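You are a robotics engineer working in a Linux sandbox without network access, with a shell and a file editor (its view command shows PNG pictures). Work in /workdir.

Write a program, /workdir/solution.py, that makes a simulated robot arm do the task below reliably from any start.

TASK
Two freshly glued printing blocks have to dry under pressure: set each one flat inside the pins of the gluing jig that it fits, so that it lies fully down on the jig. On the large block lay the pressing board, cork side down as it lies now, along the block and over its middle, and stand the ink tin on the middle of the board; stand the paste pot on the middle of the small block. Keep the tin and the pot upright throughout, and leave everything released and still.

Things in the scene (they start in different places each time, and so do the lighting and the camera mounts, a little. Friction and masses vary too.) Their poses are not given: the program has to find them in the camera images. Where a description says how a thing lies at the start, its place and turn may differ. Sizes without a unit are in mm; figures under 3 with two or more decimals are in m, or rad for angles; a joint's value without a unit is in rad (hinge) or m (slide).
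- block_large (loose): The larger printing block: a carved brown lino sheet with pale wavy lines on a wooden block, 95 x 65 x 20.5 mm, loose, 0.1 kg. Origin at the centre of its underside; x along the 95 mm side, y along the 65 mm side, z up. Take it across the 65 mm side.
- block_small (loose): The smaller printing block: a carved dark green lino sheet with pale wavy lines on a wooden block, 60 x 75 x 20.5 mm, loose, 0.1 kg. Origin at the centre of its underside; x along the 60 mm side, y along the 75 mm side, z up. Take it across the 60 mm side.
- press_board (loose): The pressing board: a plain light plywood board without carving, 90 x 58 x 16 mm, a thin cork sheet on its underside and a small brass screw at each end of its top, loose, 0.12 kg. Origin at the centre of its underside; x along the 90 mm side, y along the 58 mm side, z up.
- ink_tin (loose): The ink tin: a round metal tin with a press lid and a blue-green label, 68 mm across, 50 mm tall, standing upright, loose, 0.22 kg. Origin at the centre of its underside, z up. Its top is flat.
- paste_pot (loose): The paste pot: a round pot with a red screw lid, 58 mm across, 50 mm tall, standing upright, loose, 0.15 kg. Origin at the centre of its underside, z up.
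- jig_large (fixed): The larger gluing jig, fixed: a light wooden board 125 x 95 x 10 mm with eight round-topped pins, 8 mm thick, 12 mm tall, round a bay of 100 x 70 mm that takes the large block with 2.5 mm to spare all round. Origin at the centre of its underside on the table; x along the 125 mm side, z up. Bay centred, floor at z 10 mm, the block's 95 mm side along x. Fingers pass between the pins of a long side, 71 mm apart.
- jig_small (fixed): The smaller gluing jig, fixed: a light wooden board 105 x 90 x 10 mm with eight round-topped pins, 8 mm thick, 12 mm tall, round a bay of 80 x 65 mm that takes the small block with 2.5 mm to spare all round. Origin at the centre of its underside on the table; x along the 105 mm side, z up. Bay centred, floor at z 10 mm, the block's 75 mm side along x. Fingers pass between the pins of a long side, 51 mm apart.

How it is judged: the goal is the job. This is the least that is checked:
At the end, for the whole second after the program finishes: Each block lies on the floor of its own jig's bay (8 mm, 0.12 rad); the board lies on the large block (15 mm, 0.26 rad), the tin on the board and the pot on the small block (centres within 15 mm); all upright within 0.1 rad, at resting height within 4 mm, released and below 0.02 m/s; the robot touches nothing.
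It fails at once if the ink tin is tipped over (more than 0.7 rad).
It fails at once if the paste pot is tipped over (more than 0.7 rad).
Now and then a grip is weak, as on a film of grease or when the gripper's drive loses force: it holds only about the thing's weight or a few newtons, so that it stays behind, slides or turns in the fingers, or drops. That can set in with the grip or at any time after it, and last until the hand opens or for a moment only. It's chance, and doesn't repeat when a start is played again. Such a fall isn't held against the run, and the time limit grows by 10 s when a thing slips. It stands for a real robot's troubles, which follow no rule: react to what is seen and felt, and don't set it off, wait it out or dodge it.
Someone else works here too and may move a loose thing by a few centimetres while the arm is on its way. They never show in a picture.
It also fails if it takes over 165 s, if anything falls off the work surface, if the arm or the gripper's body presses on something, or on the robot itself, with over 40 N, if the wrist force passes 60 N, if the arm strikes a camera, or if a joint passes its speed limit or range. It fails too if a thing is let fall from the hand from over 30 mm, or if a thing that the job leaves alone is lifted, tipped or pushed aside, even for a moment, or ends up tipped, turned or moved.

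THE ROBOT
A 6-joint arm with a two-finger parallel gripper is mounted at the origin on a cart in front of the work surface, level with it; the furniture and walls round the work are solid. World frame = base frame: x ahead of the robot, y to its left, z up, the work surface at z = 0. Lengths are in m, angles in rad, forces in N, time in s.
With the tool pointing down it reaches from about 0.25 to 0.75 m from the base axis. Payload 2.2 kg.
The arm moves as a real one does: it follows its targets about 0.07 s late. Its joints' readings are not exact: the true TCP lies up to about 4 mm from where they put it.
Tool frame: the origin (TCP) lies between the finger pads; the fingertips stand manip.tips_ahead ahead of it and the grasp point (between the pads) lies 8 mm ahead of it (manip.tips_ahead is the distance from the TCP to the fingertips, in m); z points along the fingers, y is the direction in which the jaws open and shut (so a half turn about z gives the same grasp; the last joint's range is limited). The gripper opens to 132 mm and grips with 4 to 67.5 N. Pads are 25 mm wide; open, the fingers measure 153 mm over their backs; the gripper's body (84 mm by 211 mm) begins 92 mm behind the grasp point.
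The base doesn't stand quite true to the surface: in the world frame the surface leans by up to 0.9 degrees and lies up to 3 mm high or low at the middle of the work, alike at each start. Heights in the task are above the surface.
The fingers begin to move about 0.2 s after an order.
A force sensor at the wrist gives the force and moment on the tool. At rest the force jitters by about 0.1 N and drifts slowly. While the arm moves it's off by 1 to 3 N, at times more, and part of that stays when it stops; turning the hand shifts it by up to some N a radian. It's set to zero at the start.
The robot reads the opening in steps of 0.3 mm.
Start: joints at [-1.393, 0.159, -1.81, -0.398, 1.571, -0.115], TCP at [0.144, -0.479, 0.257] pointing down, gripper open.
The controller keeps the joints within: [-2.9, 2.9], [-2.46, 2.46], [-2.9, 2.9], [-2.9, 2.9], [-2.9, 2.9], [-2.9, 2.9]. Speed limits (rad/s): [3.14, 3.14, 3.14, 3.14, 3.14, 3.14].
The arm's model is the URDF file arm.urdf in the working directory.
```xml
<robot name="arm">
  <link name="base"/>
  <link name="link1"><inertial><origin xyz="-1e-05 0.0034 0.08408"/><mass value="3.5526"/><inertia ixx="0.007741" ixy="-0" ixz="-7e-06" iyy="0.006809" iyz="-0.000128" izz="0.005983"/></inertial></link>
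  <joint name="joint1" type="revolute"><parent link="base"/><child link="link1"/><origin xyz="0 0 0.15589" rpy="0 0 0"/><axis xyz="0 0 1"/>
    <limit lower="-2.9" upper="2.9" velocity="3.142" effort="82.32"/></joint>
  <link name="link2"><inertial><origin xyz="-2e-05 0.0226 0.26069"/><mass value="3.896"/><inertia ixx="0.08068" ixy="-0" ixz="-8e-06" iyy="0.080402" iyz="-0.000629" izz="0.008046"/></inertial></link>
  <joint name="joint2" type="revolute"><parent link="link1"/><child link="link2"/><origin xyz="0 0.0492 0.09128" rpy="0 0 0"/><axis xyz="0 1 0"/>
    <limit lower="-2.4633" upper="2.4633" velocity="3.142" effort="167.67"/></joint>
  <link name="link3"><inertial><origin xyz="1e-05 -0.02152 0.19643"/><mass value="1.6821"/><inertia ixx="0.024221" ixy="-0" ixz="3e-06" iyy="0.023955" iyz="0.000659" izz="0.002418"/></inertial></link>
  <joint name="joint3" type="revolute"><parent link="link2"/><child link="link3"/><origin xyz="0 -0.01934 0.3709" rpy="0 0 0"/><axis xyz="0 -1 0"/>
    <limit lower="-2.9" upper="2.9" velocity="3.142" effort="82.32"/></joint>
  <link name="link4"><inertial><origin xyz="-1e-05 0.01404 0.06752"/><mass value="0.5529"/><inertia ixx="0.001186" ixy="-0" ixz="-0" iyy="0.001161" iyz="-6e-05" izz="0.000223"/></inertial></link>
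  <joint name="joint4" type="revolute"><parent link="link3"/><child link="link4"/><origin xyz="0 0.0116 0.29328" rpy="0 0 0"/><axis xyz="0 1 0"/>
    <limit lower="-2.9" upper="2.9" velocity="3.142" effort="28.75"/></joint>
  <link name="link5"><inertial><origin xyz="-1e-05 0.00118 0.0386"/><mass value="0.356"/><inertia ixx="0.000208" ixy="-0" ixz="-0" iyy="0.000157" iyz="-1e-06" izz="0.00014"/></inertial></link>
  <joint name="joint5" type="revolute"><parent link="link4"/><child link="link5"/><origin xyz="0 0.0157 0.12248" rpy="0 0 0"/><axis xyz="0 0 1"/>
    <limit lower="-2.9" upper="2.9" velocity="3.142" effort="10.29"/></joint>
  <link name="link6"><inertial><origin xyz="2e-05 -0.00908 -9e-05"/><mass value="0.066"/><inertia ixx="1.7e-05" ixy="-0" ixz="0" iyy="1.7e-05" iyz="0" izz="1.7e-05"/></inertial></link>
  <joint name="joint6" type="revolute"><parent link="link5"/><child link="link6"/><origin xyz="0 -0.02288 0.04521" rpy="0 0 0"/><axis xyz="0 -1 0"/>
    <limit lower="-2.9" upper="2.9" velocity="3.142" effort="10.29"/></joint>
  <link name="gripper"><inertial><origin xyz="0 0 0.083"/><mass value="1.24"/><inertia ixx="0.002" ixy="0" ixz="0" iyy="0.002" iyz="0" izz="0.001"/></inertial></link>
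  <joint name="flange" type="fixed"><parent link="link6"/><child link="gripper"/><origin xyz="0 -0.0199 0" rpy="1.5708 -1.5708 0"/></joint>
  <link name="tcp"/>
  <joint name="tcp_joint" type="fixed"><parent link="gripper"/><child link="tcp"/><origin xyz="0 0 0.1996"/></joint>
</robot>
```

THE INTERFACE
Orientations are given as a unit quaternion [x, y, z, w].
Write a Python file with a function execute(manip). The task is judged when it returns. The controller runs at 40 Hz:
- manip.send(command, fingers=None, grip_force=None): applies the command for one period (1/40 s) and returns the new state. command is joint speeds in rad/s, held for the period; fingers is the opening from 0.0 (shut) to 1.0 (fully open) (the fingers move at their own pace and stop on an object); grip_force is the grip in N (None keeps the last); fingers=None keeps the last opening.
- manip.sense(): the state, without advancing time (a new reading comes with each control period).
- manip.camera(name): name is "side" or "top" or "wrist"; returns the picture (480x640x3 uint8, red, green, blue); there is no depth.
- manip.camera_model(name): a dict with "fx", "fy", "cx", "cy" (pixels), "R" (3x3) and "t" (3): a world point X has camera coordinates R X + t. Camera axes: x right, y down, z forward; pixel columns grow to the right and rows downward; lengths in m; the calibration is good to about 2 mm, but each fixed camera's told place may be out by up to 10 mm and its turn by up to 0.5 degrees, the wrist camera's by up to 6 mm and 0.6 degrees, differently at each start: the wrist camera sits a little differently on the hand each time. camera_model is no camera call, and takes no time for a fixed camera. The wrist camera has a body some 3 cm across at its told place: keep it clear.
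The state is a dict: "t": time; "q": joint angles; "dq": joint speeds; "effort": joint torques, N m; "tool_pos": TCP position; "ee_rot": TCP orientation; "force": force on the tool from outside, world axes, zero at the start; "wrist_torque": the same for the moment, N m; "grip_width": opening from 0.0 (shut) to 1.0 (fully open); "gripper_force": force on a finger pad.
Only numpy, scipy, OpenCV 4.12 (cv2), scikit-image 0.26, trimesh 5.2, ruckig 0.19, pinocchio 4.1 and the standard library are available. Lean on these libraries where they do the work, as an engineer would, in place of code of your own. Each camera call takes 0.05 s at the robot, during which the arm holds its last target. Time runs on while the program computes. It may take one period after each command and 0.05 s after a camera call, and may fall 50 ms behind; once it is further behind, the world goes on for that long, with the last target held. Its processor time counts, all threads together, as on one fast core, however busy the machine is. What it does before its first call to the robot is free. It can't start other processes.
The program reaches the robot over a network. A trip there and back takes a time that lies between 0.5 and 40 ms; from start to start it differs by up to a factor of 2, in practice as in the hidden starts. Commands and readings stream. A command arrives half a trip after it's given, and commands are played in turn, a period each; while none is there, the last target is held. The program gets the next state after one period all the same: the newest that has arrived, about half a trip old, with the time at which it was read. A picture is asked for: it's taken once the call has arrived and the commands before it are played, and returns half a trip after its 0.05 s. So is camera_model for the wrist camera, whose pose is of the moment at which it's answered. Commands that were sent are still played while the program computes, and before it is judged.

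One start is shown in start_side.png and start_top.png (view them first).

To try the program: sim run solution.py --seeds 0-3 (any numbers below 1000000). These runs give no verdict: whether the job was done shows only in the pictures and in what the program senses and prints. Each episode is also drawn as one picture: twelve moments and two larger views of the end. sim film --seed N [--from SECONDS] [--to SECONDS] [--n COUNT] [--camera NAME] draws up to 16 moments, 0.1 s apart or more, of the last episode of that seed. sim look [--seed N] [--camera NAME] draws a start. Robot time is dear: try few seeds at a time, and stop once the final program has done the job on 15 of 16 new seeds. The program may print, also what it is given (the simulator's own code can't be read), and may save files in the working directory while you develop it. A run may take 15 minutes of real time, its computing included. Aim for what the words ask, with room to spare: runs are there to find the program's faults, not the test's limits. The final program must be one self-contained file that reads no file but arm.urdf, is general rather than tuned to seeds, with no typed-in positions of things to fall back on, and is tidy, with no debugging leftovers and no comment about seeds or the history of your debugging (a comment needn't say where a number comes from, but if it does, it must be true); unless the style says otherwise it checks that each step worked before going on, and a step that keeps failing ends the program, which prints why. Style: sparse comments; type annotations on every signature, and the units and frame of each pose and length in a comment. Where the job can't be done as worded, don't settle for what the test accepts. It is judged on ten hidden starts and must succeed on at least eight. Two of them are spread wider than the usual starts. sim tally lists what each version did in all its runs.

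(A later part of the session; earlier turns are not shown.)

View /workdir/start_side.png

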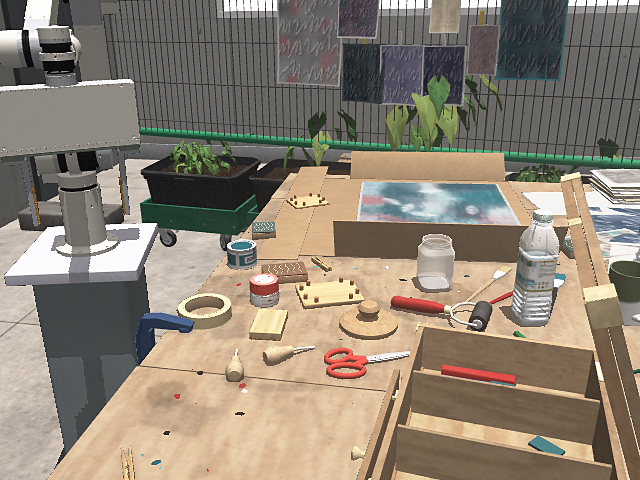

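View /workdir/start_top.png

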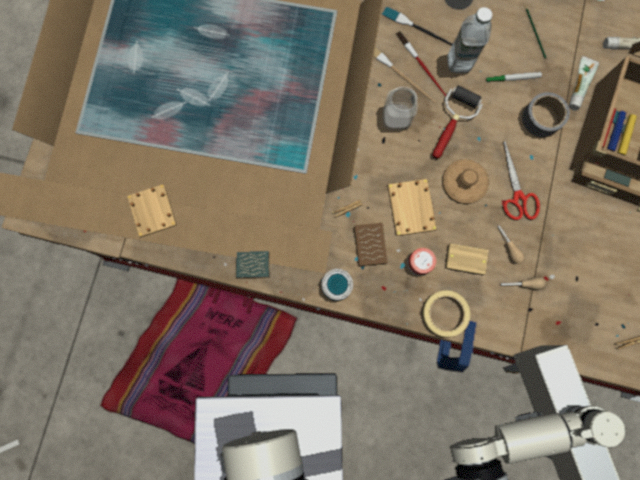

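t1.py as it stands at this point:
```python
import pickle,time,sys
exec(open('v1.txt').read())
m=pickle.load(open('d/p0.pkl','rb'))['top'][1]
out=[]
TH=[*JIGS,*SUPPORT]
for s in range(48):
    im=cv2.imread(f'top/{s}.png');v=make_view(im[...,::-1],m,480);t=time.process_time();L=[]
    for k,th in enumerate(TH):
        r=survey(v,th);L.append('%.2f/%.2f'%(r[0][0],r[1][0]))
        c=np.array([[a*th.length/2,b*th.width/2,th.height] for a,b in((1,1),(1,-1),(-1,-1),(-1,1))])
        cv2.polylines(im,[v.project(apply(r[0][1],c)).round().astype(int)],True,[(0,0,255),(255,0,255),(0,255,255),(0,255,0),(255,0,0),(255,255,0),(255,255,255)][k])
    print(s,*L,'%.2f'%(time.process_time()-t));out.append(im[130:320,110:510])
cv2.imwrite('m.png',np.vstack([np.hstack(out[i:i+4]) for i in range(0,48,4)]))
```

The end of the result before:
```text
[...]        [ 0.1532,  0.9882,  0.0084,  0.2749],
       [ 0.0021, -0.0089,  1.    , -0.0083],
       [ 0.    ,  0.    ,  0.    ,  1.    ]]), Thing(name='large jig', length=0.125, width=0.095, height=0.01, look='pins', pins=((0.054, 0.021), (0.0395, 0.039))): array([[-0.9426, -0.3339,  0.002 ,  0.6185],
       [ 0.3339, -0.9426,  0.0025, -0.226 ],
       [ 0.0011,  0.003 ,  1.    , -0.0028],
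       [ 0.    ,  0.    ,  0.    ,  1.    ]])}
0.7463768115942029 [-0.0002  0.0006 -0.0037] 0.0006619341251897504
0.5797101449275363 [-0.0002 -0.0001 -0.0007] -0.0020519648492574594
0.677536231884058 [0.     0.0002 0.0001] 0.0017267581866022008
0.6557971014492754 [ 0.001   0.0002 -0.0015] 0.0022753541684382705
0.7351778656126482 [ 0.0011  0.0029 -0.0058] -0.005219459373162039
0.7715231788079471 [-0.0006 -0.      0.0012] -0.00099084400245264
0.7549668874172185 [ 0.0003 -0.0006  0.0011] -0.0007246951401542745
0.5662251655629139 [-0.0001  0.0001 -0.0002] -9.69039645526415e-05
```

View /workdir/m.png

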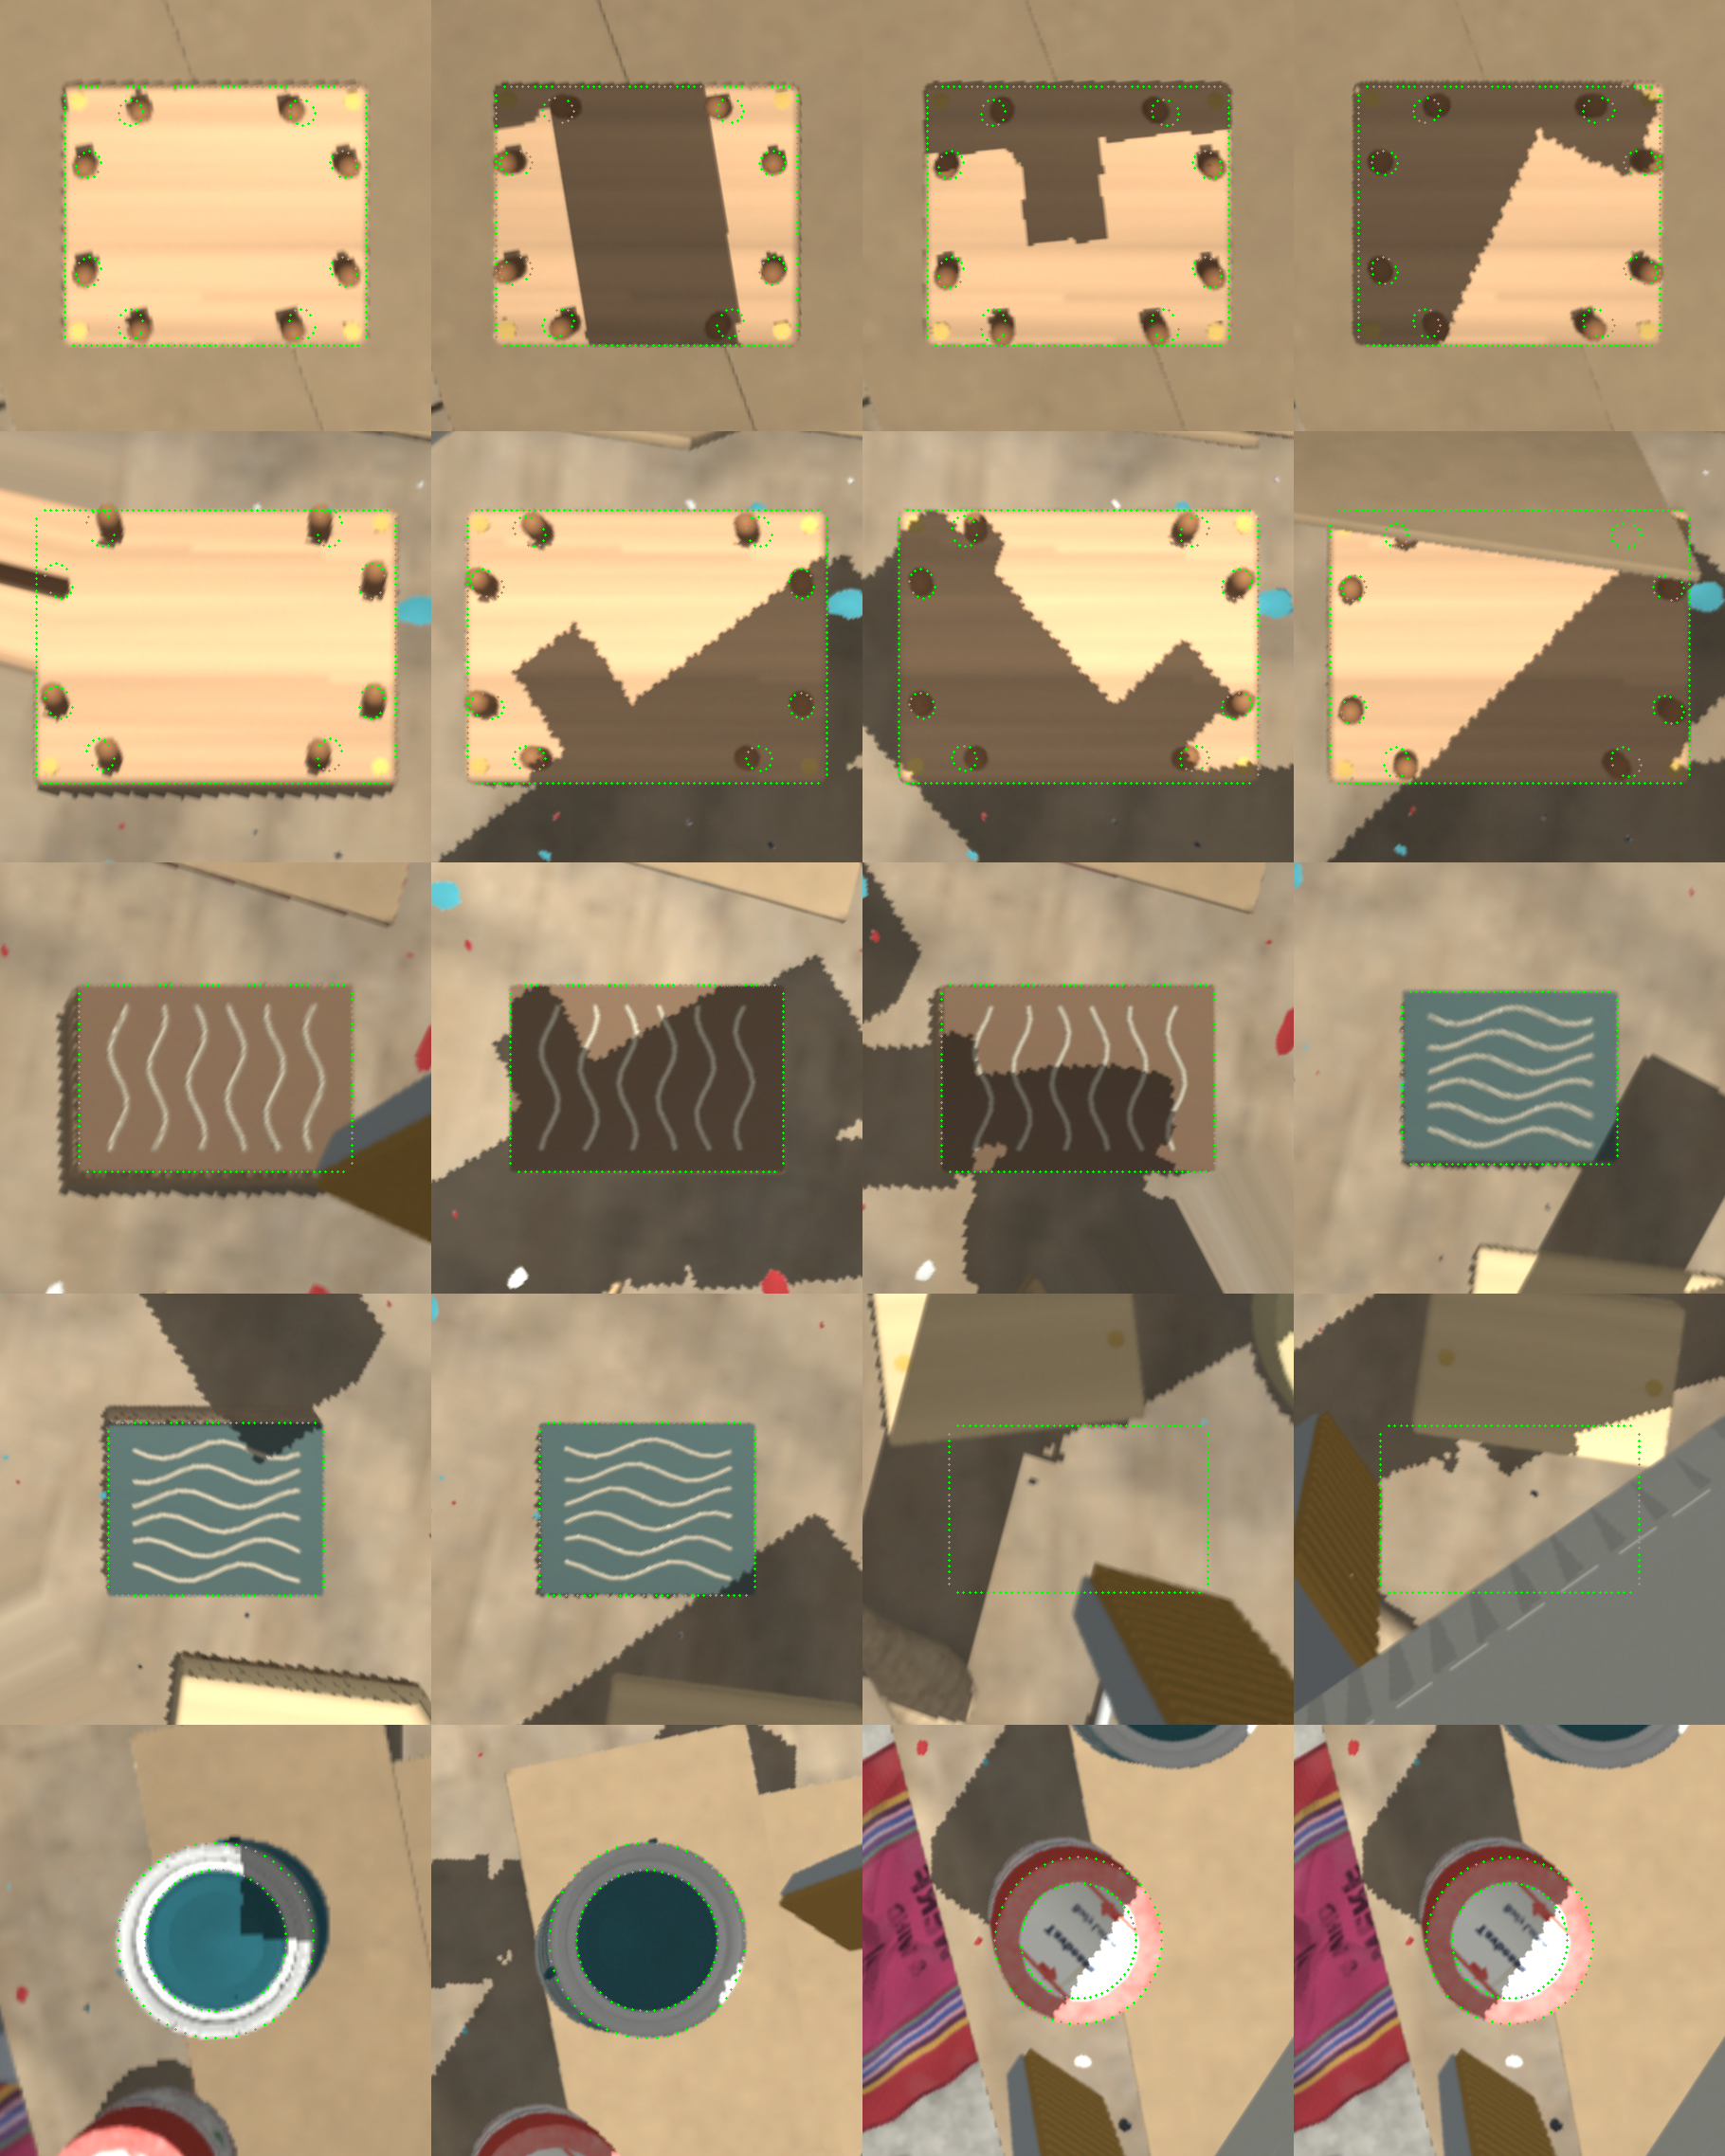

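```bash
cd /workdir; python - <<'E'
import pickle,numpy as np
np.set_printoptions(precision=2,suppress=True,linewidth=150)
L=pickle.load(open('d/p1_1.pkl','rb'))['log']
for s,p,q in L[235:345:2]: print(round(s['t'],2),p*1000,(s['tool_pos']-p[:3])*1000,(s['q']-q)*1000,np.abs(s['dq']).max().round(4),s['force'])
L=pickle.load(open('d/p2.pkl','rb'))['log']
print([round(s['grip_width']*132,1) for s,_,_ in L[36:72]])
E
```

```text
6.24 [588.78 268.78 121.22  -0.  ] [-5.73 -5.93  2.49] [ -5.78 -18.58 -20.55   6.37   0.03  -4.09] 0.4097 [-1.36  0.25 -1.37]
6.29 [589.82 269.82 120.18  -0.  ] [-3.07 -3.33 -0.2 ] [-3.31 -6.81 -8.97  5.62  0.03 -2.03] 0.2591 [-0.91 -0.17 -0.85]
6.34 [590. 270. 120.  -0.] [-1.02 -1.42 -1.33] [-1.56  0.35 -0.74  4.83  0.03 -0.66] 0.1082 [-0.41  0.3  -0.85]
6.39 [590. 270. 120.  -0.] [-0.14 -0.6  -1.06] [-0.81  1.85  1.83  3.67  0.01 -0.12] 0.0255 [-0.88 -0.46 -0.19]
6.44 [590. 270. 120.  -0.] [ 0.11 -0.43 -0.88] [-0.69  1.88  1.83  2.43  0.    0.04] 0.0077 [-1.32 -0.3  -0.57]
6.49 [590. 270. 120.  -0.] [ 0.23 -0.38 -0.75] [-0.68  1.82  1.86  1.98  0.01  0.06] 0.0121 [-1.17 -0.38 -0.01]
6.54 [590. 270. 120.  -0.] [ 0.33 -0.34 -0.68] [-0.66  1.82  1.86  1.55  0.01  0.05] 0.0103 [-1.3  -0.49  0.22]
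6.59 [590. 270. 120.  -0.] [ 0.43 -0.32 -0.61] [-0.68  1.84  1.87  1.14 -0.01  0.06] 0.0076 [-1.25 -0.34 -0.14]
6.64 [590. 270. 120.  -0.] [ 0.5  -0.28 -0.56] [-0.67  1.84  1.86  0.81  0.    0.06] 0.003 [-1.15 -0.49  0.12]
6.69 [590. 270. 120.  -0.] [ 0.56 -0.27 -0.52] [-0.68  1.85  1.88  0.57 -0.01  0.07] 0.0036 [-1.16 -0.23  0.09]
6.82 [590.   270.   120.    -0.52] [ 0.65 -0.25 -0.46] [-0.69  1.84  1.86  0.17 -0.01 -0.49] 0.0032 [-1.2  -0.19 -0.2 ]
6.87 [590.   270.   120.    -4.17] [ 0.67 -0.23 -0.45] [-0.67  1.85  1.86  0.05 -0.01 -3.81] 0.0378 [-1.39 -0.16 -0.05]
6.92 [590.   270.   120.   -14.06] [ 0.69 -0.21 -0.42] [ -0.67   1.83   1.85  -0.05   0.   -10.6 ] 0.0991 [-1.62 -0.24  0.15]
6.97 [590.   270.   120.   -33.07] [ 0.68 -0.17 -0.42] [ -0.6    1.85   1.85  -0.12  -0.01 -21.45] 0.2344 [-1.35 -0.83 -0.  ]
7.02 [590.   270.   120.   -62.07] [ 0.56  0.13 -0.42] [ -0.1    1.85   1.84  -0.17   0.01 -34.3 ] 0.4098 [-1.29 -0.48 -0.15]
7.07 [ 590.    270.    120.   -101.07] [ 0.47  0.34 -0.39] [  0.25   1.82   1.86  -0.16   0.01 -47.82] 0.6059 [-1.46 -0.28  0.16]
7.12 [ 590.    270.    120.   -150.07] [ 0.42  0.46 -0.4 ] [  0.45   1.84   1.88  -0.17   0.   -61.5 ] 0.8013 [-1.33  0.24  0.37]
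7.17 [ 590.    270.    120.   -209.07] [ 0.39  0.52 -0.4 ] [  0.55   1.84   1.86  -0.19  -0.01 -75.19] 1.0001 [-0.85  0.59  1.01]
7.22 [ 590.    270.    120.   -277.55] [ 0.38  0.55 -0.39] [  0.6    1.82   1.85  -0.2    0.01 -88.37] 1.1976 [-1.32  0.37 -0.26]
7.27 [ 590.   270.   120.  -352.9] [ 0.37  0.55 -0.41] [  0.62   1.86   1.87  -0.18  -0.03 -98.88] 1.374 [-1.56  0.51 -0.1 ]
7.32 [ 590.  270.  120. -432.] [ 0.37  0.56 -0.41] [   0.62    1.85    1.86   -0.16    0.01 -105.59] 1.4991 [-0.61  0.14  0.03]
7.37 [ 590.  270.  120. -512.] [ 0.38  0.56 -0.4 ] [   0.62    1.84    1.87   -0.18   -0.   -108.33] 1.5641 [-0.54  0.17  0.13]
7.42 [ 590.  270.  120. -592.] [ 0.39  0.54 -0.38] [   0.59    1.81    1.86   -0.19   -0.02 -109.07] 1.5847 [-1.78  0.11  0.12]
7.47 [ 590.  270.  120. -672.] [ 0.37  0.56 -0.4 ] [   0.63    1.84    1.86   -0.19   -0.01 -109.27] 1.5907 [-1.05  0.6  -0.14]
7.52 [ 590.  270.  120. -752.] [ 0.37  0.55 -0.4 ] [   0.62    1.83    1.84   -0.18   -0.02 -109.31] 1.5912 [-0.5   0.07 -0.17]
7.57 [ 590.  270.  120. -832.] [ 0.37  0.56 -0.41] [   0.63    1.86    1.86   -0.18   -0.   -109.33] 1.5926 [-0.4   0.34 -0.64]
7.62 [ 590.  270.  120. -912.] [ 0.38  0.55 -0.4 ] [   0.61    1.84    1.86   -0.2     0.01 -109.3 ] 1.592 [-0.54  0.12 -0.51]
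7.67 [ 590.  270.  120. -992.] [ 0.37  0.55 -0.4 ] [   0.61    1.84    1.87   -0.16   -0.02 -109.32] 1.5919 [-1.15  0.44 -0.92]
7.72 [  590.     270.     120.   -1071.99] [ 0.38  0.55 -0.39] [   0.61    1.82    1.86   -0.18   -0.01 -109.33] 1.5914 [-0.39  0.56 -0.4 ]
7.77 [  590.     270.     120.   -1150.98] [ 0.37  0.55 -0.41] [   0.62    1.84    1.84   -0.18   -0.02 -108.34] 1.5892 [-0.67  0.55 -0.03]
7.82 [  590.     270.     120.   -1226.07] [ 0.36  0.57 -0.4 ] [   0.64    1.83    1.83   -0.17    0.   -104.25] 1.5543 [-0.04  0.51 -0.26]
7.87 [  590.     270.     120.   -1294.12] [ 0.38  0.55 -0.39] [  0.61   1.82   1.85  -0.19  -0.02 -96.21] 1.4664 [0.03 0.28 0.45]
7.92 [  590.     270.     120.   -1352.62] [ 0.37  0.56 -0.41] [  0.62   1.85   1.86  -0.19  -0.   -84.55] 1.3189 [-0.32  1.63  0.49]
7.97 [  590.     270.     120.   -1401.12] [ 0.37  0.55 -0.41] [  0.62   1.84   1.85  -0.19  -0.02 -71.35] 1.1349 [-0.24  0.06  0.14]
8.02 [  590.     270.     120.   -1439.62] [ 0.37  0.54 -0.4 ] [  0.6    1.82   1.84  -0.18  -0.01 -57.78] 0.9392 [-0.21 -0.35 -0.14]
8.07 [  590.     270.     120.   -1468.12] [ 0.38  0.54 -0.41] [  0.6    1.85   1.86  -0.17  -0.01 -44.12] 0.741 [-0.36  0.59 -0.07]
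8.12 [  590.     270.     120.   -1486.63] [ 0.37  0.54 -0.41] [  0.6    1.84   1.83  -0.18  -0.01 -30.42] 0.5415 [-0.27  0.21  0.14]
8.17 [  590.     270.     120.   -1496.14] [ 0.37  0.55 -0.41] [  0.62   1.84   1.84  -0.17  -0.01 -17.72] 0.3456 [-0.44 -0.03  0.  ]
8.22 [  590.     270.     120.   -1499.55] [ 0.37  0.56 -0.37] [ 0.63  1.79  1.85 -0.18 -0.01 -8.03] 0.1827 [-0.27  0.12 -0.11]
8.27 [  590.   270.   120. -1500.] [0.46 0.58 0.01] [ 0.61  1.2   1.86 -0.2  -0.02 -2.41] 0.0708 [-0.05  0.12  0.12]
8.32 [  590.   270.   120. -1500.] [0.55 0.61 0.46] [ 0.6   0.52  1.89 -0.19  0.   -0.43] 0.0191 [-0.11  0.03  0.37]
8.37 [  590.   270.   120. -1500.] [0.59 0.63 0.77] [ 0.62  0.03  1.86 -0.19  0.01  0.02] 0.0082 [-0.13 -0.43  0.04]
8.42 [  590.   270.   120. -1500.] [0.63 0.65 0.99] [ 0.64 -0.31  1.86 -0.17 -0.03  0.13] 0.0048 [-0.2  -0.04  0.19]
8.47 [  590.   270.   120. -1500.] [0.64 0.65 1.09] [ 0.62 -0.48  1.84 -0.17 -0.01  0.14] 0.0025 [-0.27 -0.09  0.21]
8.52 [  590.   270.   120. -1500.] [0.66 0.65 1.16] [ 0.62 -0.59  1.86 -0.15 -0.01  0.16] 0.0016 [-0.16 -0.06 -0.05]
8.57 [  590.   270.   120. -1500.] [0.67 0.66 1.21] [ 0.62 -0.65  1.85 -0.17 -0.    0.13] 0.0009 [0.04 0.06 0.11]
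8.69 [  590.     270.     120.   -1500.07] [0.68 0.67 1.25] [ 0.62 -0.71  1.87 -0.18  0.    0.07] 0.0011 [-0.13  0.01  0.13]
8.74 [  590.     270.     120.   -1501.76] [0.69 0.66 1.26] [ 0.6  -0.72  1.86 -0.19  0.01 -1.62] 0.0011 [-0.15 -0.16  0.13]
8.79 [  590.     270.     120.   -1508.14] [0.69 0.66 1.25] [ 0.62 -0.71  1.87 -0.2  -0.02 -6.59] 0.0576 [ 0.14 -0.02  0.04]
8.84 [  590.     270.     120.   -1522.32] [0.68 0.66 1.26] [  0.61  -0.74   1.85  -0.17  -0.01 -15.64] 0.1608 [-0.14  0.1  -0.03]
8.89 [  590.     270.     120.   -1546.32] [0.69 0.65 1.27] [  0.61  -0.74   1.86  -0.18  -0.03 -27.72] 0.3197 [-0.22 -0.15 -0.06]
8.94 [  590.     270.     120.   -1580.32] [0.68 0.66 1.26] [  0.62  -0.74   1.85  -0.18  -0.03 -41.03] 0.5052 [-0.58 -0.4  -0.21]
8.99 [  590.     270.     120.   -1624.32] [0.69 0.66 1.28] [  0.6   -0.75   1.88  -0.17  -0.01 -54.63] 0.7016 [-0.11 -0.52  0.66]
9.04 [  590.     270.     120.   -1678.32] [0.67 0.66 1.26] [  0.62  -0.74   1.86  -0.15  -0.01 -68.33] 0.8994 [-0.19 -0.28  0.28]
9.09 [  590.     270.     120.   -1742.25] [0.68 0.66 1.28] [  0.61  -0.76   1.85  -0.16  -0.01 -81.97] 1.0988 [-0.44 -0.48  0.34]
[131.9, 131.9, 131.9, 131.9, 131.9, 131.9, 130.9, 127.4, 122.5, 116.6, 110.4, 105.6, 102.9, 101.2, 100.4, 99.9, 99.4, 99.4, 99.1, 99.1, 99.1, 99.1, 99.1, 99.1, 99.1, 99.1, 99.1, 99.1, 99.1, 99.1, 99.1, 99.1, 99.1, 99.1, 99.1, 99.1]
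```

```bash
cd /workdir; python - <<'E'
s=open('v1.txt').read()
s=s.replace("(0.0395, 0.039)","(0.0355, 0.039)").replace("(0.0295, 0.0365)","(0.0255, 0.0365)")
s=s.replace("""        span = int(0.13 / cell) | 1
        return np.clip((grey - cv2.blur(grey, (span, span))) / 0.25, 0, 1)""","""        span = int(0.02 / cell) | 1
        return np.clip(0.5 + (grey - cv2.blur(grey, (span, span))) / 0.15, 0, 1)""")
s=s.replace("""    else:
        has, lacks = outside < -0.003""","""    elif thing is BOARD:
        has, lacks = abs(outside + 0.003) < 0.002, abs(outside - 0.003) < 0.002
    else:
        has, lacks = outside < -0.003""")
s+='''

def clutter(view: View, points: Array) -> Array:
    """How edgy the picture is, 0 to 1, over each patch of points (patches x samples x 3, m)."""
    log_rgb = np.log(cv2.GaussianBlur(view.image, (0, 0), 0.7))
    slopes = [colour_change(cv2.Sobel(log_rgb, cv2.CV_32F, i, 1 - i, scale=1 / 8)) for i in (0, 1)]
    edgy = np.clip(np.linalg.norm(np.dstack(slopes), axis=2) / 0.05 - 0.4, 0, 1).astype(np.float32)
    return replace(view, image=edgy).sample(view.project(points)).mean(axis=1)


# ---------------------------------------------------------------- arm


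PERIOD = 1 / 40  # s
FULL_OPENING = 0.132  # m
GRIP_FORCE = 30.0  # N
CONTACT_FORCE = 4.0  # N
STIFFNESS = 7000.0  # N/m, of the arm pressing down
JOINT_RANGE = np.array([2.85, 2.4, 2.85, 2.85, 2.85, 2.85])  # rad
FLIP = offset([0, 0, 0, np.pi, 0, 0])  # upright frame to a tool frame that points down


class Arm:
    """Moves the hand, pointing down. A goal is the TCP's (x, y, z, yaw): m and rad, world frame."""

    def __init__(self, manip: Any) -> None:
        self.model = pin.buildModelFromUrdf("arm.urdf")
        self.data = self.model.createData()
        self.frame = self.model.getFrameId("tcp")
        self.manip = manip
        self.tips = float(manip.tips_ahead)  # m ahead of the TCP
        self.state = manip.sense()
        self.joints = np.array(self.state["q"], float)
        self.goal = np.append(self.hand[:3, 3], yaw_of(self.hand))
        self.home = self.goal.copy()
        self.fingers = 1.0
        self.wrist_model = manip.camera_model("wrist")
        self.mount = np.linalg.inv(self.hand) @ camera_pose(self.wrist_model)  # camera, TCP frame

    @property
    def hand(self) -> Array:
        """The TCP's pose as read."""
        return pin.SE3(Rotation.from_quat(self.state["ee_rot"]).as_matrix(), np.array(self.state["tool_pos"])).homogeneous

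    @property
    def opening(self) -> float:
        """Gap between the pads, m."""
        return self.state["grip_width"] * FULL_OPENING

    def solve_joints(self, goal: Array) -> Array:
        target, joints = planar(*goal) @ FLIP, self.joints.copy()
        for _ in range(20):
            pin.framesForwardKinematics(self.model, self.data, joints)
            now = self.data.oMf[self.frame]
            error = np.append(target[:3, 3] - now.translation, pin.log3(target[:3, :3] @ now.rotation.T))
            if abs(error).max() < 1e-6 and np.all(abs(joints) < JOINT_RANGE):
                return joints
            jacobian = pin.computeFrameJacobian(self.model, self.data, joints, self.frame, pin.LOCAL_WORLD_ALIGNED)
            joints += np.linalg.lstsq(jacobian, error, rcond=1e-4)[0]
        raise Failure(f"the hand cannot reach {np.round(goal, 3)}")

    def step(self, goal: Array) -> None:
        joints = self.solve_joints(goal)
        speeds = (joints - self.joints) / PERIOD
        speeds /= max(1.0, abs(speeds).max() / 2.6)
        self.state = self.manip.send(speeds, fingers=self.fingers, grip_force=GRIP_FORCE)
        self.joints, self.goal = self.joints + speeds * PERIOD, goal.copy()

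    def wait(self, seconds: float) -> None:
        for _ in range(round(seconds / PERIOD)):
            self.step(self.goal)

    def path(self, goal: ArrayLike, speed: float) -> Iterator[Array]:
        """One goal per period along a smooth straight line."""
        request, line = InputParameter(1), Trajectory(1)
        start, change = self.goal.copy(), np.asarray(goal, float) - self.goal
        length = max(np.linalg.norm(change[:3]), abs(change[3]) * speed / 1.7, 1e-6)
        request.current_position, request.target_position = [0.0], [length]
        request.max_velocity, request.max_acceleration, request.max_jerk = [speed], [3.0 * speed + 0.2], [8.0]
        Ruckig(1).calculate(request, line)
        for time in np.arange(PERIOD, line.duration + PERIOD, PERIOD):
            yield start + change * line.at_time(min(time, line.duration))[0][0] / length

    def move(self, goal: ArrayLike, speed: float = 0.4, abort: Callable[[], bool] | None = None) -> bool:
        """Go straight to goal; False if abort stopped the hand on the way."""
        for point in self.path(goal, speed):
            drift = point - self.goal
            self.step(point)
            if abort is not None and abort():
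                for share in (0.8, 0.6, 0.4, 0.2):
                    self.step(self.goal + share * drift)
                return False
        return True

    def move_to_height(self, z: float, speed: float = 0.25) -> None:
        self.move([*self.goal[:2], z, self.goal[3]], speed)

    def force(self) -> Array:
        """Mean wrist force (N, world axes) once the hand is at rest."""
        self.wait(0.1)
        readings = []
        for _ in range(4):
            self.step(self.goal)
            readings.append(self.state["force"])
        return np.mean(readings, axis=0)

    def descend(self, goal: Array, speed: float) -> Array | None:
        """Go down the vertical through goal. On meeting something, stop and give its force (N, world axes)."""
        free = self.force()
        trim = self.goal[:2] - goal[:2]
        while self.goal[2] > goal[2] + 1e-5:
            for point in self.path(goal, speed):
                trim = np.clip(trim + 0.12 * (goal[:2] - self.hand[:2, 3]), -0.004, 0.004)
                self.step(np.append(goal[:2] + trim, point[2:]))
                if np.linalg.norm(self.state["force"] - free) > CONTACT_FORCE:
                    self.step(np.array([*self.goal[:2], max(self.goal[2], self.hand[2, 3] - 0.0015), goal[3]]))
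                    push = self.force() - free
                    if np.linalg.norm(push) > 0.7 * CONTACT_FORCE:
                        return push
                    break
        return None

    def order_fingers(self, opening: float) -> None:
        self.fingers = float(np.clip(opening / FULL_OPENING, 0, 1))

    def await_fingers(self) -> None:
        """Wait until the fingers are where they were sent, or have stopped on something."""
        recent = []
        for _ in range(round(2.5 / PERIOD)):
            if abs(self.opening - self.fingers * FULL_OPENING) < 0.001:
                return
            self.step(self.goal)
            recent.append(self.opening)
            if len(recent) > 18 and np.ptp(recent[-5:]) < 0.0005:
                return

    def wrist_view(self) -> View:
        self.wait(0.2)
        image = self.manip.camera("wrist")
        self.step(self.goal)
        return replace(make_view(image, self.wrist_model, HAND_ROW), pose=self.hand @ self.mount, hand=self.hand)

    def top_view(self) -> View:
        image = self.manip.camera("top")
        return make_view(image, self.manip.camera_model("top"), image.shape[0])


# ---------------------------------------------------------------- the job


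TRAVEL_HEIGHT = 0.135  # m, TCP over the surface with the hand empty
FINGER_GAP = 0.0055  # m between each open pad and the thing
ON_TABLE = (0.004, 0.004, 0.002, 0.002, 0.002, 0.05)  # doubt of a matched pose: 3 x m, 3 x rad
ANYHOW = (0.006, 0.006, 0.012, 0.1, 0.1, 0.05)
IN_HAND = (0.006, 0.002, 0.004, 0.003, 0.04, 0.01)
SURE_SCORE, SURE_SHARE = 0.75, 0.55
TRIES = 5
TIME_LIMIT = 165.0  # s


def bearing(point: Array) -> float:
    """Direction (rad) of a point from the base axis."""
    return float(np.arctan2(point[1], point[0]))


def hand_yaw(pose: Array) -> float:
    """Of the two yaws that put the jaws along the pose's y, the one that turns the last joint least."""
    return bearing(pose[:3, 3]) + wrap(yaw_of(pose) - bearing(pose[:3, 3]))


def gap_to_segment(point: Array, start: Array, end: Array) -> float:
    share = np.clip((point - start) @ (end - start) / max((end - start) @ (end - start), 1e-9), 0, 1)
    return float(np.linalg.norm(start + share * (end - start) - point))


class Job:
    def __init__(self, manip: Any) -> None:
        self.arm = Arm(manip)
        self.top = self.arm.top_view()
        self.poses = {thing: survey(self.top, thing)[0][1] for thing in (*JIGS, *SUPPORT)}
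        self.top_error = np.zeros(3)  # m, world minus what the top camera says
        self.bench = Delaunay([pose[:2, 3] for pose in self.poses.values()])
        self.parking: dict[Thing, Array] = {}  # the pose each thing was first taken from
        self.done: set[Thing] = set()

    def say(self, text: str) -> None:
        print(f"{self.arm.state['t']:6.1f} s  {text}")

    def surface(self, point: Array) -> float:
        """Height (m) of the work surface at a point, going by the two jigs."""
        a, b = (self.poses[jig][:3, 3] for jig in JIGS)
        return float(a[2] + (b[2] - a[2]) * (point[:2] - a[:2]) @ (b - a)[:2] / np.sum((b - a)[:2] ** 2))

    def target(self, thing: Thing) -> Array:
        """Where the thing belongs."""
        below = SUPPORT[thing]
        base = self.poses[below]
        floor = base[2, 3] if below.pins else self.target(below)[2, 3]
        return planar(*base[:2, 3], floor + below.height, yaw_of(base))

    # -- looking

    def look_at(self, point: Array, yaw: float, height: float = TRAVEL_HEIGHT, aside: float = 0.0) -> View:
        """Picture a point (m) from height (m, TCP over the surface), the hand aside m to the left."""
        arm = self.arm
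        spot = apply(planar(*point[:2], 0, yaw), np.array([-0.04, aside, 0]))
        z = self.surface(point) + height
        if arm.goal[2] < self.surface(arm.goal) + TRAVEL_HEIGHT - 0.01:
            arm.move_to_height(self.surface(arm.goal) + TRAVEL_HEIGHT)
        arm.move([*spot[:2], z, yaw])
        return arm.wrist_view()

    def recognise(self, view: View, thing: Thing, guess: Array, extent: float, turn: float,
                  spread: ArrayLike = ON_TABLE) -> Array | None:
        """The thing's pose if the view shows it within extent (m) and turn (rad) of the guess."""
        yaws = wrap(yaw_of(guess) + np.arange(-turn, turn + 0.01, 0.06))
        score, pose = search(view, thing, guess[:3, 3], (extent, extent), 0.0015, yaws)[0]
        share, pose = refine(view, thing, pose, spread)
        return pose if score > SURE_SCORE and share > SURE_SHARE else None

    def locate(self, thing: Thing, guess: Array, anyhow: bool) -> Array | None:
        """Look round the guess from up to three sides; anyhow if it may lie on something else."""
        yaw = bearing(guess[:3, 3]) if thing.round else hand_yaw(guess)
        floor = self.surface(guess[:3, 3])
        for aside in (0.0, -0.08, 0.08):
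            view = self.look_at(guess[:3, 3], yaw, aside=aside)
            for lift in (0.0, 0.012, 0.024, 0.036, 0.048) if anyhow else (0.0,):
                level = planar(*guess[:2, 3], floor + lift, yaw_of(guess))
                pose = self.recognise(view, thing, level, 0.08, np.pi / 2, ANYHOW if anyhow else ON_TABLE)
                if pose is not None:
                    return pose
            anyhow = True
        return None

    def guesses(self, thing: Thing) -> Iterator[Array]:
        """Where it was last known, then what a fresh top picture suggests."""
        yield self.poses[thing]
        self.arm.move_to_height(self.arm.home[2])
        self.arm.move(self.arm.home)
        self.arm.wait(0.2)
        for _, pose in survey(self.arm.top_view(), thing):
            yield planar(*(pose[:3, 3] + self.top_error), yaw_of(pose))

    def find(self, thing: Thing) -> Array:
        for guess in self.guesses(thing):
            pose = self.locate(thing, guess, thing in self.parking)
            if pose is not None:
                self.poses[thing] = pose
                return pose
        raise Failure(f"the {thing.name} is nowhere to be seen")

    # -- calibration

    def measure_jigs(self) -> None:
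        """Fit the jigs and the wrist camera's mount together; a touch fixes the heights."""
        arm, views = self.arm, []
        rough = {jig: self.poses[jig][:3, 3].copy() for jig in JIGS}
        for jig in sorted(JIGS, key=lambda j: np.linalg.norm(rough[j][:2] - arm.goal[:2])):
            seen = 0
            for turn, height, aside in ((0.0, 0.2, -0.06), (1.4, 0.11, 0.0), (0.0, 0.1, 0.0), (-1.4, 0.11, 0.0)):
                guess = self.poses[jig]
                view = self.look_at(guess[:3, 3], bearing(rough[jig]) + turn, height, aside)
                pose = self.recognise(view, jig, guess, 0.045, 0.24, (0.004, 0.004, 0.01, 0.005, 0.005, 0.05))
                if pose is not None:
                    self.poses[jig] = planar(*pose[:3, 3], yaw_of(pose))
                    views.append((jig, view, pose))
                    seen += 1
            if seen < 2:
                raise Failure(f"the {jig.name} could not be measured")
        for _ in range(2):
            arm.mount, poses = calibrate(views, arm.mount)
            views = [(j, replace(v, pose=v.hand @ arm.mount), poses[j]) for j, v, _ in views]

        rise = self.touch(poses[jig][:3, 3] + [0, 0, jig.height])
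        arm.mount[2, 3] -= rise
        for jig, pose in poses.items():
            self.poses[jig] = planar(*pose[:2, 3], pose[2, 3] + rise, yaw_of(pose))
        self.top_error[:2] = np.mean([self.poses[jig][:2, 3] - rough[jig][:2] for jig in JIGS], axis=0)
        for thing in SUPPORT:
            self.poses[thing][:3, 3] += self.top_error
            self.poses[thing][2, 3] = self.surface(self.poses[thing][:3, 3])
        self.say("jigs measured")

    def touch(self, point: Array) -> float:
        """Feel for a level face near a point (m); gives how far (m) above the point it lies."""
        arm = self.arm
        arm.order_fingers(0.02)
        arm.move([*point[:2], point[2] + arm.tips + 0.06, bearing(point)])
        arm.await_fingers()
        arm.move_to_height(point[2] + arm.tips + 0.012)
        if arm.descend(arm.goal - [0, 0, 0.026, 0], 0.014) is None:
            raise Failure("the jig's floor was not felt")
        return arm.hand[2, 3] - arm.tips - point[2]

    # -- picking

    def clear_yaw(self, thing: Thing, pose: Array) -> float:
        """Hand yaw (rad) that leaves the fingers most room beside a round thing."""
        turns = np.linspace(-np.pi / 2, np.pi / 2, 13)
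        yaws = bearing(pose[:3, 3]) + turns
        fingers = np.array([(x, side * (thing.radius + y), 0.01) for side in (-1, 1)
                            for x in np.linspace(-0.016, 0.016, 11) for y in np.linspace(0.005, 0.025, 8)])
        patches = np.array([apply(planar(*pose[:3, 3], yaw), fingers) for yaw in yaws])
        # The hand's shadows show in one view only, and so do the thing's own sides.
        cost = np.minimum(clutter(self.top, patches - self.top_error), clutter(self.arm.wrist_view(), patches))
        for other, other_pose in self.poses.items():
            if other is not thing:
                near = np.linalg.norm(patches[..., :2] - other_pose[:2, 3], axis=2) < other.radius
                cost += near.mean(axis=1)
        return float(yaws[np.argmin(cost + 0.02 * abs(turns))])

    def holds(self, thing: Thing) -> bool:
        return abs(self.arm.opening - thing.width) < 0.005

    def in_hand(self, thing: Thing, expected: Array) -> Array | None:
        """The held thing's pose in the TCP frame, if it is still about as expected (TCP frame)."""
        view = self.arm.wrist_view()
        if not self.holds(thing):
            return None
        guess = view.hand @ expected
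        _, match = search(view, thing, guess[:3, 3], (0.012, 0.012), 0.001, [wrap(yaw_of(guess))])[0]
        guess[:2, 3] = match[:2, 3]
        share, pose = refine(view, thing, guess, IN_HAND)
        held = np.linalg.inv(view.hand) @ pose
        change = np.linalg.inv(expected) @ held
        steady = abs(change[0, 3]) < 0.008 and abs(change[2, 3]) < 0.005 and abs(change[0, 2]) < 0.08
        return held if share > SURE_SHARE and steady else None

    def release(self, thing: Thing) -> None:
        self.arm.order_fingers(max(self.arm.opening, thing.width) + 2 * FINGER_GAP)
        self.arm.await_fingers()
        self.arm.wait(0.1)

    def grasp(self, thing: Thing) -> Array | None:
        """Close the hand on the thing; gives its pose in the TCP frame, or None with the hand open."""
        arm = self.arm
        arm.order_fingers(thing.width + 2 * FINGER_GAP + 0.03)
        pose = self.find(thing)
        yaw = self.clear_yaw(thing, pose) if thing.round else hand_yaw(pose)
        arm.order_fingers(thing.width + 2 * FINGER_GAP)
        flat = abs(pose[2, 3] - self.surface(pose[:3, 3])) < 0.006
        floor = self.surface(pose[:3, 3]) if flat else pose[2, 3]
        arm.move([*pose[:2, 3], arm.goal[2], yaw])
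        arm.move_to_height(floor + thing.height + 0.012 + arm.tips)
        arm.await_fingers()

        seen = self.recognise(arm.wrist_view(), thing, pose, 0.05, 0.3, ON_TABLE if flat else ANYHOW)
        if seen is None or np.linalg.norm(seen[:2, 3] - pose[:2, 3]) > 0.006:
            self.say(f"the {thing.name} is not where it was")
            self.poses[thing] = pose if seen is None else seen
            return None
        yaw = yaw if thing.round else yaw + wrap(yaw_of(seen) - yaw)
        self.poses[thing] = planar(*seen[:2, 3], floor, yaw)
        self.parking.setdefault(thing, self.poses[thing])
        grip = np.array([*seen[:2, 3], floor + (0.015 if thing.round else 0.005) + arm.tips, yaw])
        arm.move([*grip[:2], arm.goal[2], yaw], 0.1)
        if arm.descend(grip, 0.04) is not None:
            if arm.hand[2, 3] > grip[2] + 0.005:
                self.say(f"the fingers met something beside the {thing.name}")
                return None
            arm.move_to_height(arm.hand[2, 3] + 0.003)

        arm.order_fingers(0.0)
        arm.await_fingers()
        held = self.in_hand(thing, np.linalg.inv(arm.hand) @ self.poses[thing])
        if held is None:
            self.say(f"the {thing.name} is not properly between the fingers")
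            self.release(thing)
        return held

    # -- carrying and placing

    def route(self, thing: Thing, end: Array) -> tuple[list[Array], float]:
        """Waypoints (x, y; m) to end that pass over little, and the height (m) for the thing's underside."""
        start = self.arm.goal[:2]

        def passed(points: list[Array]) -> list[Thing]:
            return [other for other, pose in self.poses.items() if other is not thing and
                    min(gap_to_segment(pose[:2, 3], a, b) for a, b in zip(points, points[1:]))
                    < other.radius + thing.radius + 0.012]

        def cost(points: list[Array]) -> float:
            return np.linalg.norm(np.diff(points, axis=0), axis=1).sum() + 0.15 * (len(passed(points)) + len(points))

        grid = np.mgrid[0:REACH[1]:0.04, -REACH[1]:REACH[1]:0.04].reshape(2, -1).T
        ways = [[start, end]] + [[start, via, end] for via in grid[self.bench.find_simplex(grid) >= 0]]
        best = min(ways, key=cost)
        tops = [self.poses[o][2, 3] + o.height + PIN_HEIGHT * bool(o.pins) for o in passed(best)]
        return best[1:], max([self.surface(start) + 0.025, self.surface(end) + 0.025, *tops]) + 0.015

    def carry(self, thing: Thing, held: Array, target: Array) -> Array | None:
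        """Bring the thing over the target; gives its pose in the TCP frame, or None if it slipped."""
        arm = self.arm
        waypoints, level = self.route(thing, target[:2, 3])
        z = level + held[2, 3]
        end_yaw = bearing(target[:3, 3]) if thing.round else hand_yaw(target)
        start_yaw = arm.goal[3]
        if z > arm.goal[2] + 0.02:
            arm.move_to_height(arm.goal[2] + 0.015, 0.12)
            if self.in_hand(thing, held) is None:
                return None
        goals = [[*arm.goal[:2], z, start_yaw]]
        for share, point in enumerate(waypoints, 1):
            goals.append([*point, z, start_yaw + (end_yaw - start_yaw) * share / len(waypoints)])
        for goal in goals:
            if not arm.move(goal, 0.25, lambda: not self.holds(thing)):
                return None
        return self.in_hand(thing, held)

    def lower(self, thing: Thing, held: Array, target: Array) -> bool:
        """Bring the held thing down on the target, giving way to pins; False if it stays too high."""
        arm = self.arm
        yaw = arm.goal[3]
        if not thing.round:
            yaw += wrap(yaw_of(target) - yaw_of(planar(0, 0, 0, yaw) @ FLIP @ held))
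        top = apply(planar(0, 0, 0, yaw) @ FLIP @ held, np.array([0, 0, thing.height]))
        rest = np.append(target[:3, 3] + [0, 0, thing.height] - top, yaw)
        clearance = 0.006 + PIN_HEIGHT * bool(SUPPORT[thing].pins)
        arm.move([*rest[:2], arm.goal[2], yaw], 0.1)
        arm.move_to_height(rest[2] + clearance, 0.12)
        for _ in range(4):
            push = arm.descend(rest - [0, 0, 0.0045, 0], 0.014)
            if push is None:
                return True
            if arm.hand[2, 3] < rest[2] + 0.005:
                arm.move_to_height(arm.goal[2] + max(push[2] - 2.0, 0.0) / STIFFNESS)
                return True
            self.say(f"the {thing.name} caught {1000 * (arm.hand[2, 3] - rest[2]):.0f} mm above its place")
            rest[:2] += 0.0015 * push[:2] / max(np.linalg.norm(push[:2]), 1.0)
            arm.move_to_height(arm.goal[2] + 0.005)
            arm.move([*rest[:2], *arm.goal[2:]], 0.05)
        return False

    def put_back(self, thing: Thing, held: Array) -> None:
        """Let go of a thing that is lost or badly held; if it is still in the hand, at its old place."""
        arm, spot = self.arm, self.parking[thing]
        if self.holds(thing) and np.linalg.norm(arm.goal[:2] - spot[:2, 3]) > 0.02 and self.aloft(thing, held):
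            waypoints, level = self.route(thing, spot[:2, 3])
            z = level + held[2, 3] + 0.015
            goals = [[*arm.goal[:2], z, arm.goal[3]]] + [[*point, z, hand_yaw(spot)] for point in waypoints]
            all(arm.move(goal, 0.2, lambda: not self.holds(thing)) for goal in goals)
        if self.holds(thing):
            floor = self.surface(arm.goal)
            arm.descend(np.array([*arm.goal[:2], floor + held[2, 3] - 0.002, arm.goal[3]]), 0.025)
        self.release(thing)
        self.poses[thing] = planar(*arm.goal[:2], self.surface(arm.goal), arm.goal[3])

    def aloft(self, thing: Thing, held: Array) -> bool:
        """Whether the thing has been taken away from where it was picked."""
        return bool(np.linalg.norm(self.arm.goal[:2] - self.poses[thing][:2, 3]) > 0.02)

    def transfer(self, thing: Thing, target: Array) -> bool:
        gripped = self.grasp(thing)
        if gripped is None:
            return False
        held = self.carry(thing, gripped, target)
        if held is None:
            self.say(f"the {thing.name} slipped")
        elif self.lower(thing, held, target):
            self.release(thing)
            self.poses[thing] = target
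            return True
        self.put_back(thing, gripped)
        return False

    def in_place(self, thing: Thing) -> bool:
        """Look whether the thing lies where it belongs."""
        target = self.target(thing)
        yaw = bearing(target[:3, 3]) if thing.round else hand_yaw(target)
        height = max(TRAVEL_HEIGHT, target[2, 3] + thing.height + 0.06)
        for aside in (0.0, -0.07, 0.07):
            view = self.look_at(target[:3, 3], yaw, height, aside)
            pose = self.recognise(view, thing, target, 0.04, 0.36, (0.004, 0.004, 0.006, 0.03, 0.03, 0.05))
            if pose is not None:
                break
        else:
            return False
        off = np.linalg.norm(pose[:2, 3] - target[:2, 3])
        high, turn = pose[2, 3] - target[2, 3], 0.0 if thing.round else wrap(yaw_of(pose) - yaw_of(target))
        tilt = 0.0 if thing.round else np.arccos(min(pose[2, 2], 1.0))
        self.say(f"{thing.name}: {1000 * off:.1f} mm off centre, {1000 * high:+.1f} mm in height, "
                 f"turned {turn:+.3f} rad, tilted {tilt:.3f} rad")
        self.poses[thing] = planar(*pose[:2, 3], target[2, 3], yaw_of(pose))
        room = 0.0045 if SUPPORT[thing].pins else 0.007
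        return off < room and abs(high) < 0.005 and abs(turn) < 0.1 and tilt < 0.07

    def place(self, thing: Thing) -> None:
        for _ in range(TRIES):
            if self.transfer(thing, self.target(thing)) and self.in_place(thing):
                return
        raise Failure(f"the {thing.name} could not be set in its place in {TRIES} tries")

    def run(self) -> None:
        self.measure_jigs()
        for thing in SUPPORT:
            self.place(thing)
        for thing in (TIN,):
            if not self.in_place(thing):
                self.place(thing)
        self.say("done")


def execute(manip: Any) -> None:
    try:
        Job(manip).run()
    except Failure as failure:
        print(f"Gave up: {failure}.")
'''
s=s.replace('''def make_view(image: NDArray[np.uint8], model: dict[str, Any], rows: int) -> View:
    rotation = np.asarray(model["R"], float).T
    pose = pin.SE3(rotation, -rotation @ np.asarray(model["t"], float)).homogeneous
''','''def camera_pose(model: dict[str, Any]) -> Array:
    rotation = np.asarray(model["R"], float).T
    return pin.SE3(rotation, -rotation @ np.asarray(model["t"], float)).homogeneous


def make_view(image: NDArray[np.uint8], model: dict[str, Any], rows: int) -> View:
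''').replace('model["cy"]]), pose, rows)','model["cy"]]), camera_pose(model), rows)')
open('solution.py','w').write(s)
E
cat > hook.txt <<'E'

import pickle,os,traceback,time as _t
LOG={'fits':[],'steps':[],'cal':[]};_J=[None];_sc=[0]
_search,_refine,_cal,_step=search,refine,calibrate,Arm.step
def pack(v): return dict(image=(v.image-4).astype('u1') ,focal=v.focal,centre=v.centre,pose=v.pose,rows=v.rows,hand=v.hand)
_P={}
def pk(v):
    if id(v.image) not in _P:_P[id(v.image)]=(v.image,pack(v))
    return {**_P[id(v.image)][1],'pose':v.pose}
def search(*a):
    r=_search(*a);_sc[0]=r[0][0];return r
def refine(v,th,g,sp):
    sh,p=_refine(v,th,g,sp);LOG['fits'].append((_J[0].state['t'],th.name,pk(v),g.copy(),sp,_sc[0],sh,p.copy()));return sh,p
def calibrate(views,mount):
    r=_cal(views,mount);LOG['cal'].append(([(j.name,pk(v),p) for j,v,p in views],mount.copy(),r[0].copy()));return r
def _s(self,g):
    _J[0]=self;_step(self,g);s=self.state;LOG['steps'].append([s['t'],*g,*s['tool_pos'],*s['force'],s['grip_width']*.132,s['gripper_force']])
Arm.step=_s
def execute(manip):
    j=None
    try:
        j=Job(manip);j.run()
    except Exception: traceback.print_exc(file=__import__('sys').stdout)
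    LOG['top']=pack(j.top);LOG['poses']={k.name:v for k,v in j.poses.items()};LOG['mount']=j.arm.mount
    f='d/r%d.pkl'%len(os.listdir('d'));print(f);pickle.dump(LOG,open(f,'wb'))
E
cat > show.py <<'E'
import pickle,sys
from solution import *
np.set_printoptions(precision=1,suppress=True,linewidth=160)
TH={t.name:t for t in (*JIGS,*SUPPORT)}
def V(d): return View(d['image'].astype('f4')+4,d['focal'],d['centre'],d['pose'],d['rows'],d['hand'])
def draw(v,th,p,txt):
    g=np.arange(-.075,.075,.0005);gx,gy=np.meshgrid(g,g)
    o=np.clip(v.sample(v.project(apply(p,np.dstack([gx,gy,gx*0+th.height]))))*1.2,0,255).astype('u1')[...,::-1].copy()
    e=apply(np.linalg.inv(p),v.pose[:3,3])
    for q in outline(th,e)[0]:
        q=e+(q-e)*(th.height-e[2])/(q[2]-e[2]);x,y=((q[:2]+.075)/.0005).round().astype(int);o[y,x]=(0,255,0)
    cv2.putText(o,txt,(2,12),0,.45,(255,255,255));return o
def sheet(out,f='m.png',n=6):
    out=out+[out[0]*0]*(-len(out)%n);cv2.imwrite(f,np.vstack([np.hstack(out[i:i+n]) for i in range(0,len(out),n)]))
if __name__=='__main__':
    L=pickle.load(open(f'd/r{sys.argv[1]}.pkl','rb'));out=[]
    for t,n,d,g,sp,sc,sh,p in L['fits']:
        h=np.linalg.inv(d['hand'])@p
        print('%5.1f %-15s %.2f %.2f'%(t,n,sc,sh),p[:3,3]*1000,'yaw %.3f'%wrap(yaw_of(p)),'tilt',p[:2,2]*1000,'hand',h[:3,3]*1000);out.append(draw(V(d),TH[n],p,'%.1f %.2f %.2f'%(t,sc,sh)))
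    m0=L['cal'][0][1];print([ (c[2][:3,3]-m0[:3,3])*1000 for c in L['cal']],(L['mount']-m0)[:3,3]*1000,pin.log3(m0[:3,:3].T@L['mount'][:3,:3])*1000,m0[:3,3]*1000)
    for j in JIGS:print(L['poses'][j.name][:3,3]*1000)
    sheet(out)
E
sed -i "s/exec(open('v1.txt').read())/from solution import */" t1.py; python t1.py | awk '{print $1,$6}' | tr '\n' ';'
cat solution.py hook.txt > dev.py; sim run dev.py --seeds 0
```

```text
0 1.75/0.89;1 1.62/0.88;2 1.67/1.02;3 1.50/0.91;4 1.54/1.01;5 1.41/1.01;6 1.63/0.97;7 1.50/0.90;8 1.37/0.99;9 1.71/0.94;10 1.64/0.95;11 1.61/0.87;12 1.60/0.92;13 1.50/0.88;14 1.51/0.83;15 1.50/0.90;16 1.65/0.97;17 1.62/0.87;18 1.62/0.96;19 1.70/0.90;20 1.44/0.91;21 1.54/0.89;22 1.48/0.97;23 1.38/0.91;24 1.47/0.96;25 1.48/0.98;26 1.60/0.94;27 1.47/0.88;28 1.68/0.96;29 1.45/0.92;30 1.51/0.87;31 1.55/0.96;32 1.23/0.93;33 1.61/0.90;34 1.56/0.94;35 1.53/0.83;36 1.47/0.93;37 1.65/0.98;38 1.75/0.96;39 1.50/0.94;40 1.38/0.97;41 1.49/0.85;42 1.67/0.95;43 1.45/0.99;44 1.76/0.95;45 1.62/0.86;46 1.70/0.93;47 1.71/0.94;seed 0: ran (86.35 s, 1.57 s of it while the program computed)
  peaks (forces smoothed over 0.04 s; joint_speed as a share of its limit): {'wrist_N': 26.25, 'joint_speed': 0.57}
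  printed:
      19.8 s  jigs measured
      29.1 s  the large block slipped
      41.9 s  the large block slipped
      54.6 s  the large block slipped
      67.4 s  the large block slipped
      80.1 s  the large block slipped
    Traceback (most recent call last):
      File "/workdir/dev.py", line 867, in execute
        j=Job(manip);j.run()
                     ~~~~~^^
      File "/workdir/dev.py", line 834, in run
        self.place(thing)
        ~~~~~~~~~~^^^^^^^
      File "/workdir/dev.py", line 829, in place
        raise Failure(f"the {thing.name} could not be set in its place in {TRIES} tries")
    program.Failure: the large block could not be set in its place in 5 tries
    d/r3.pkl
seed 0 drawn, picture: /workdir/pics/film_4_0.png
1 run
```

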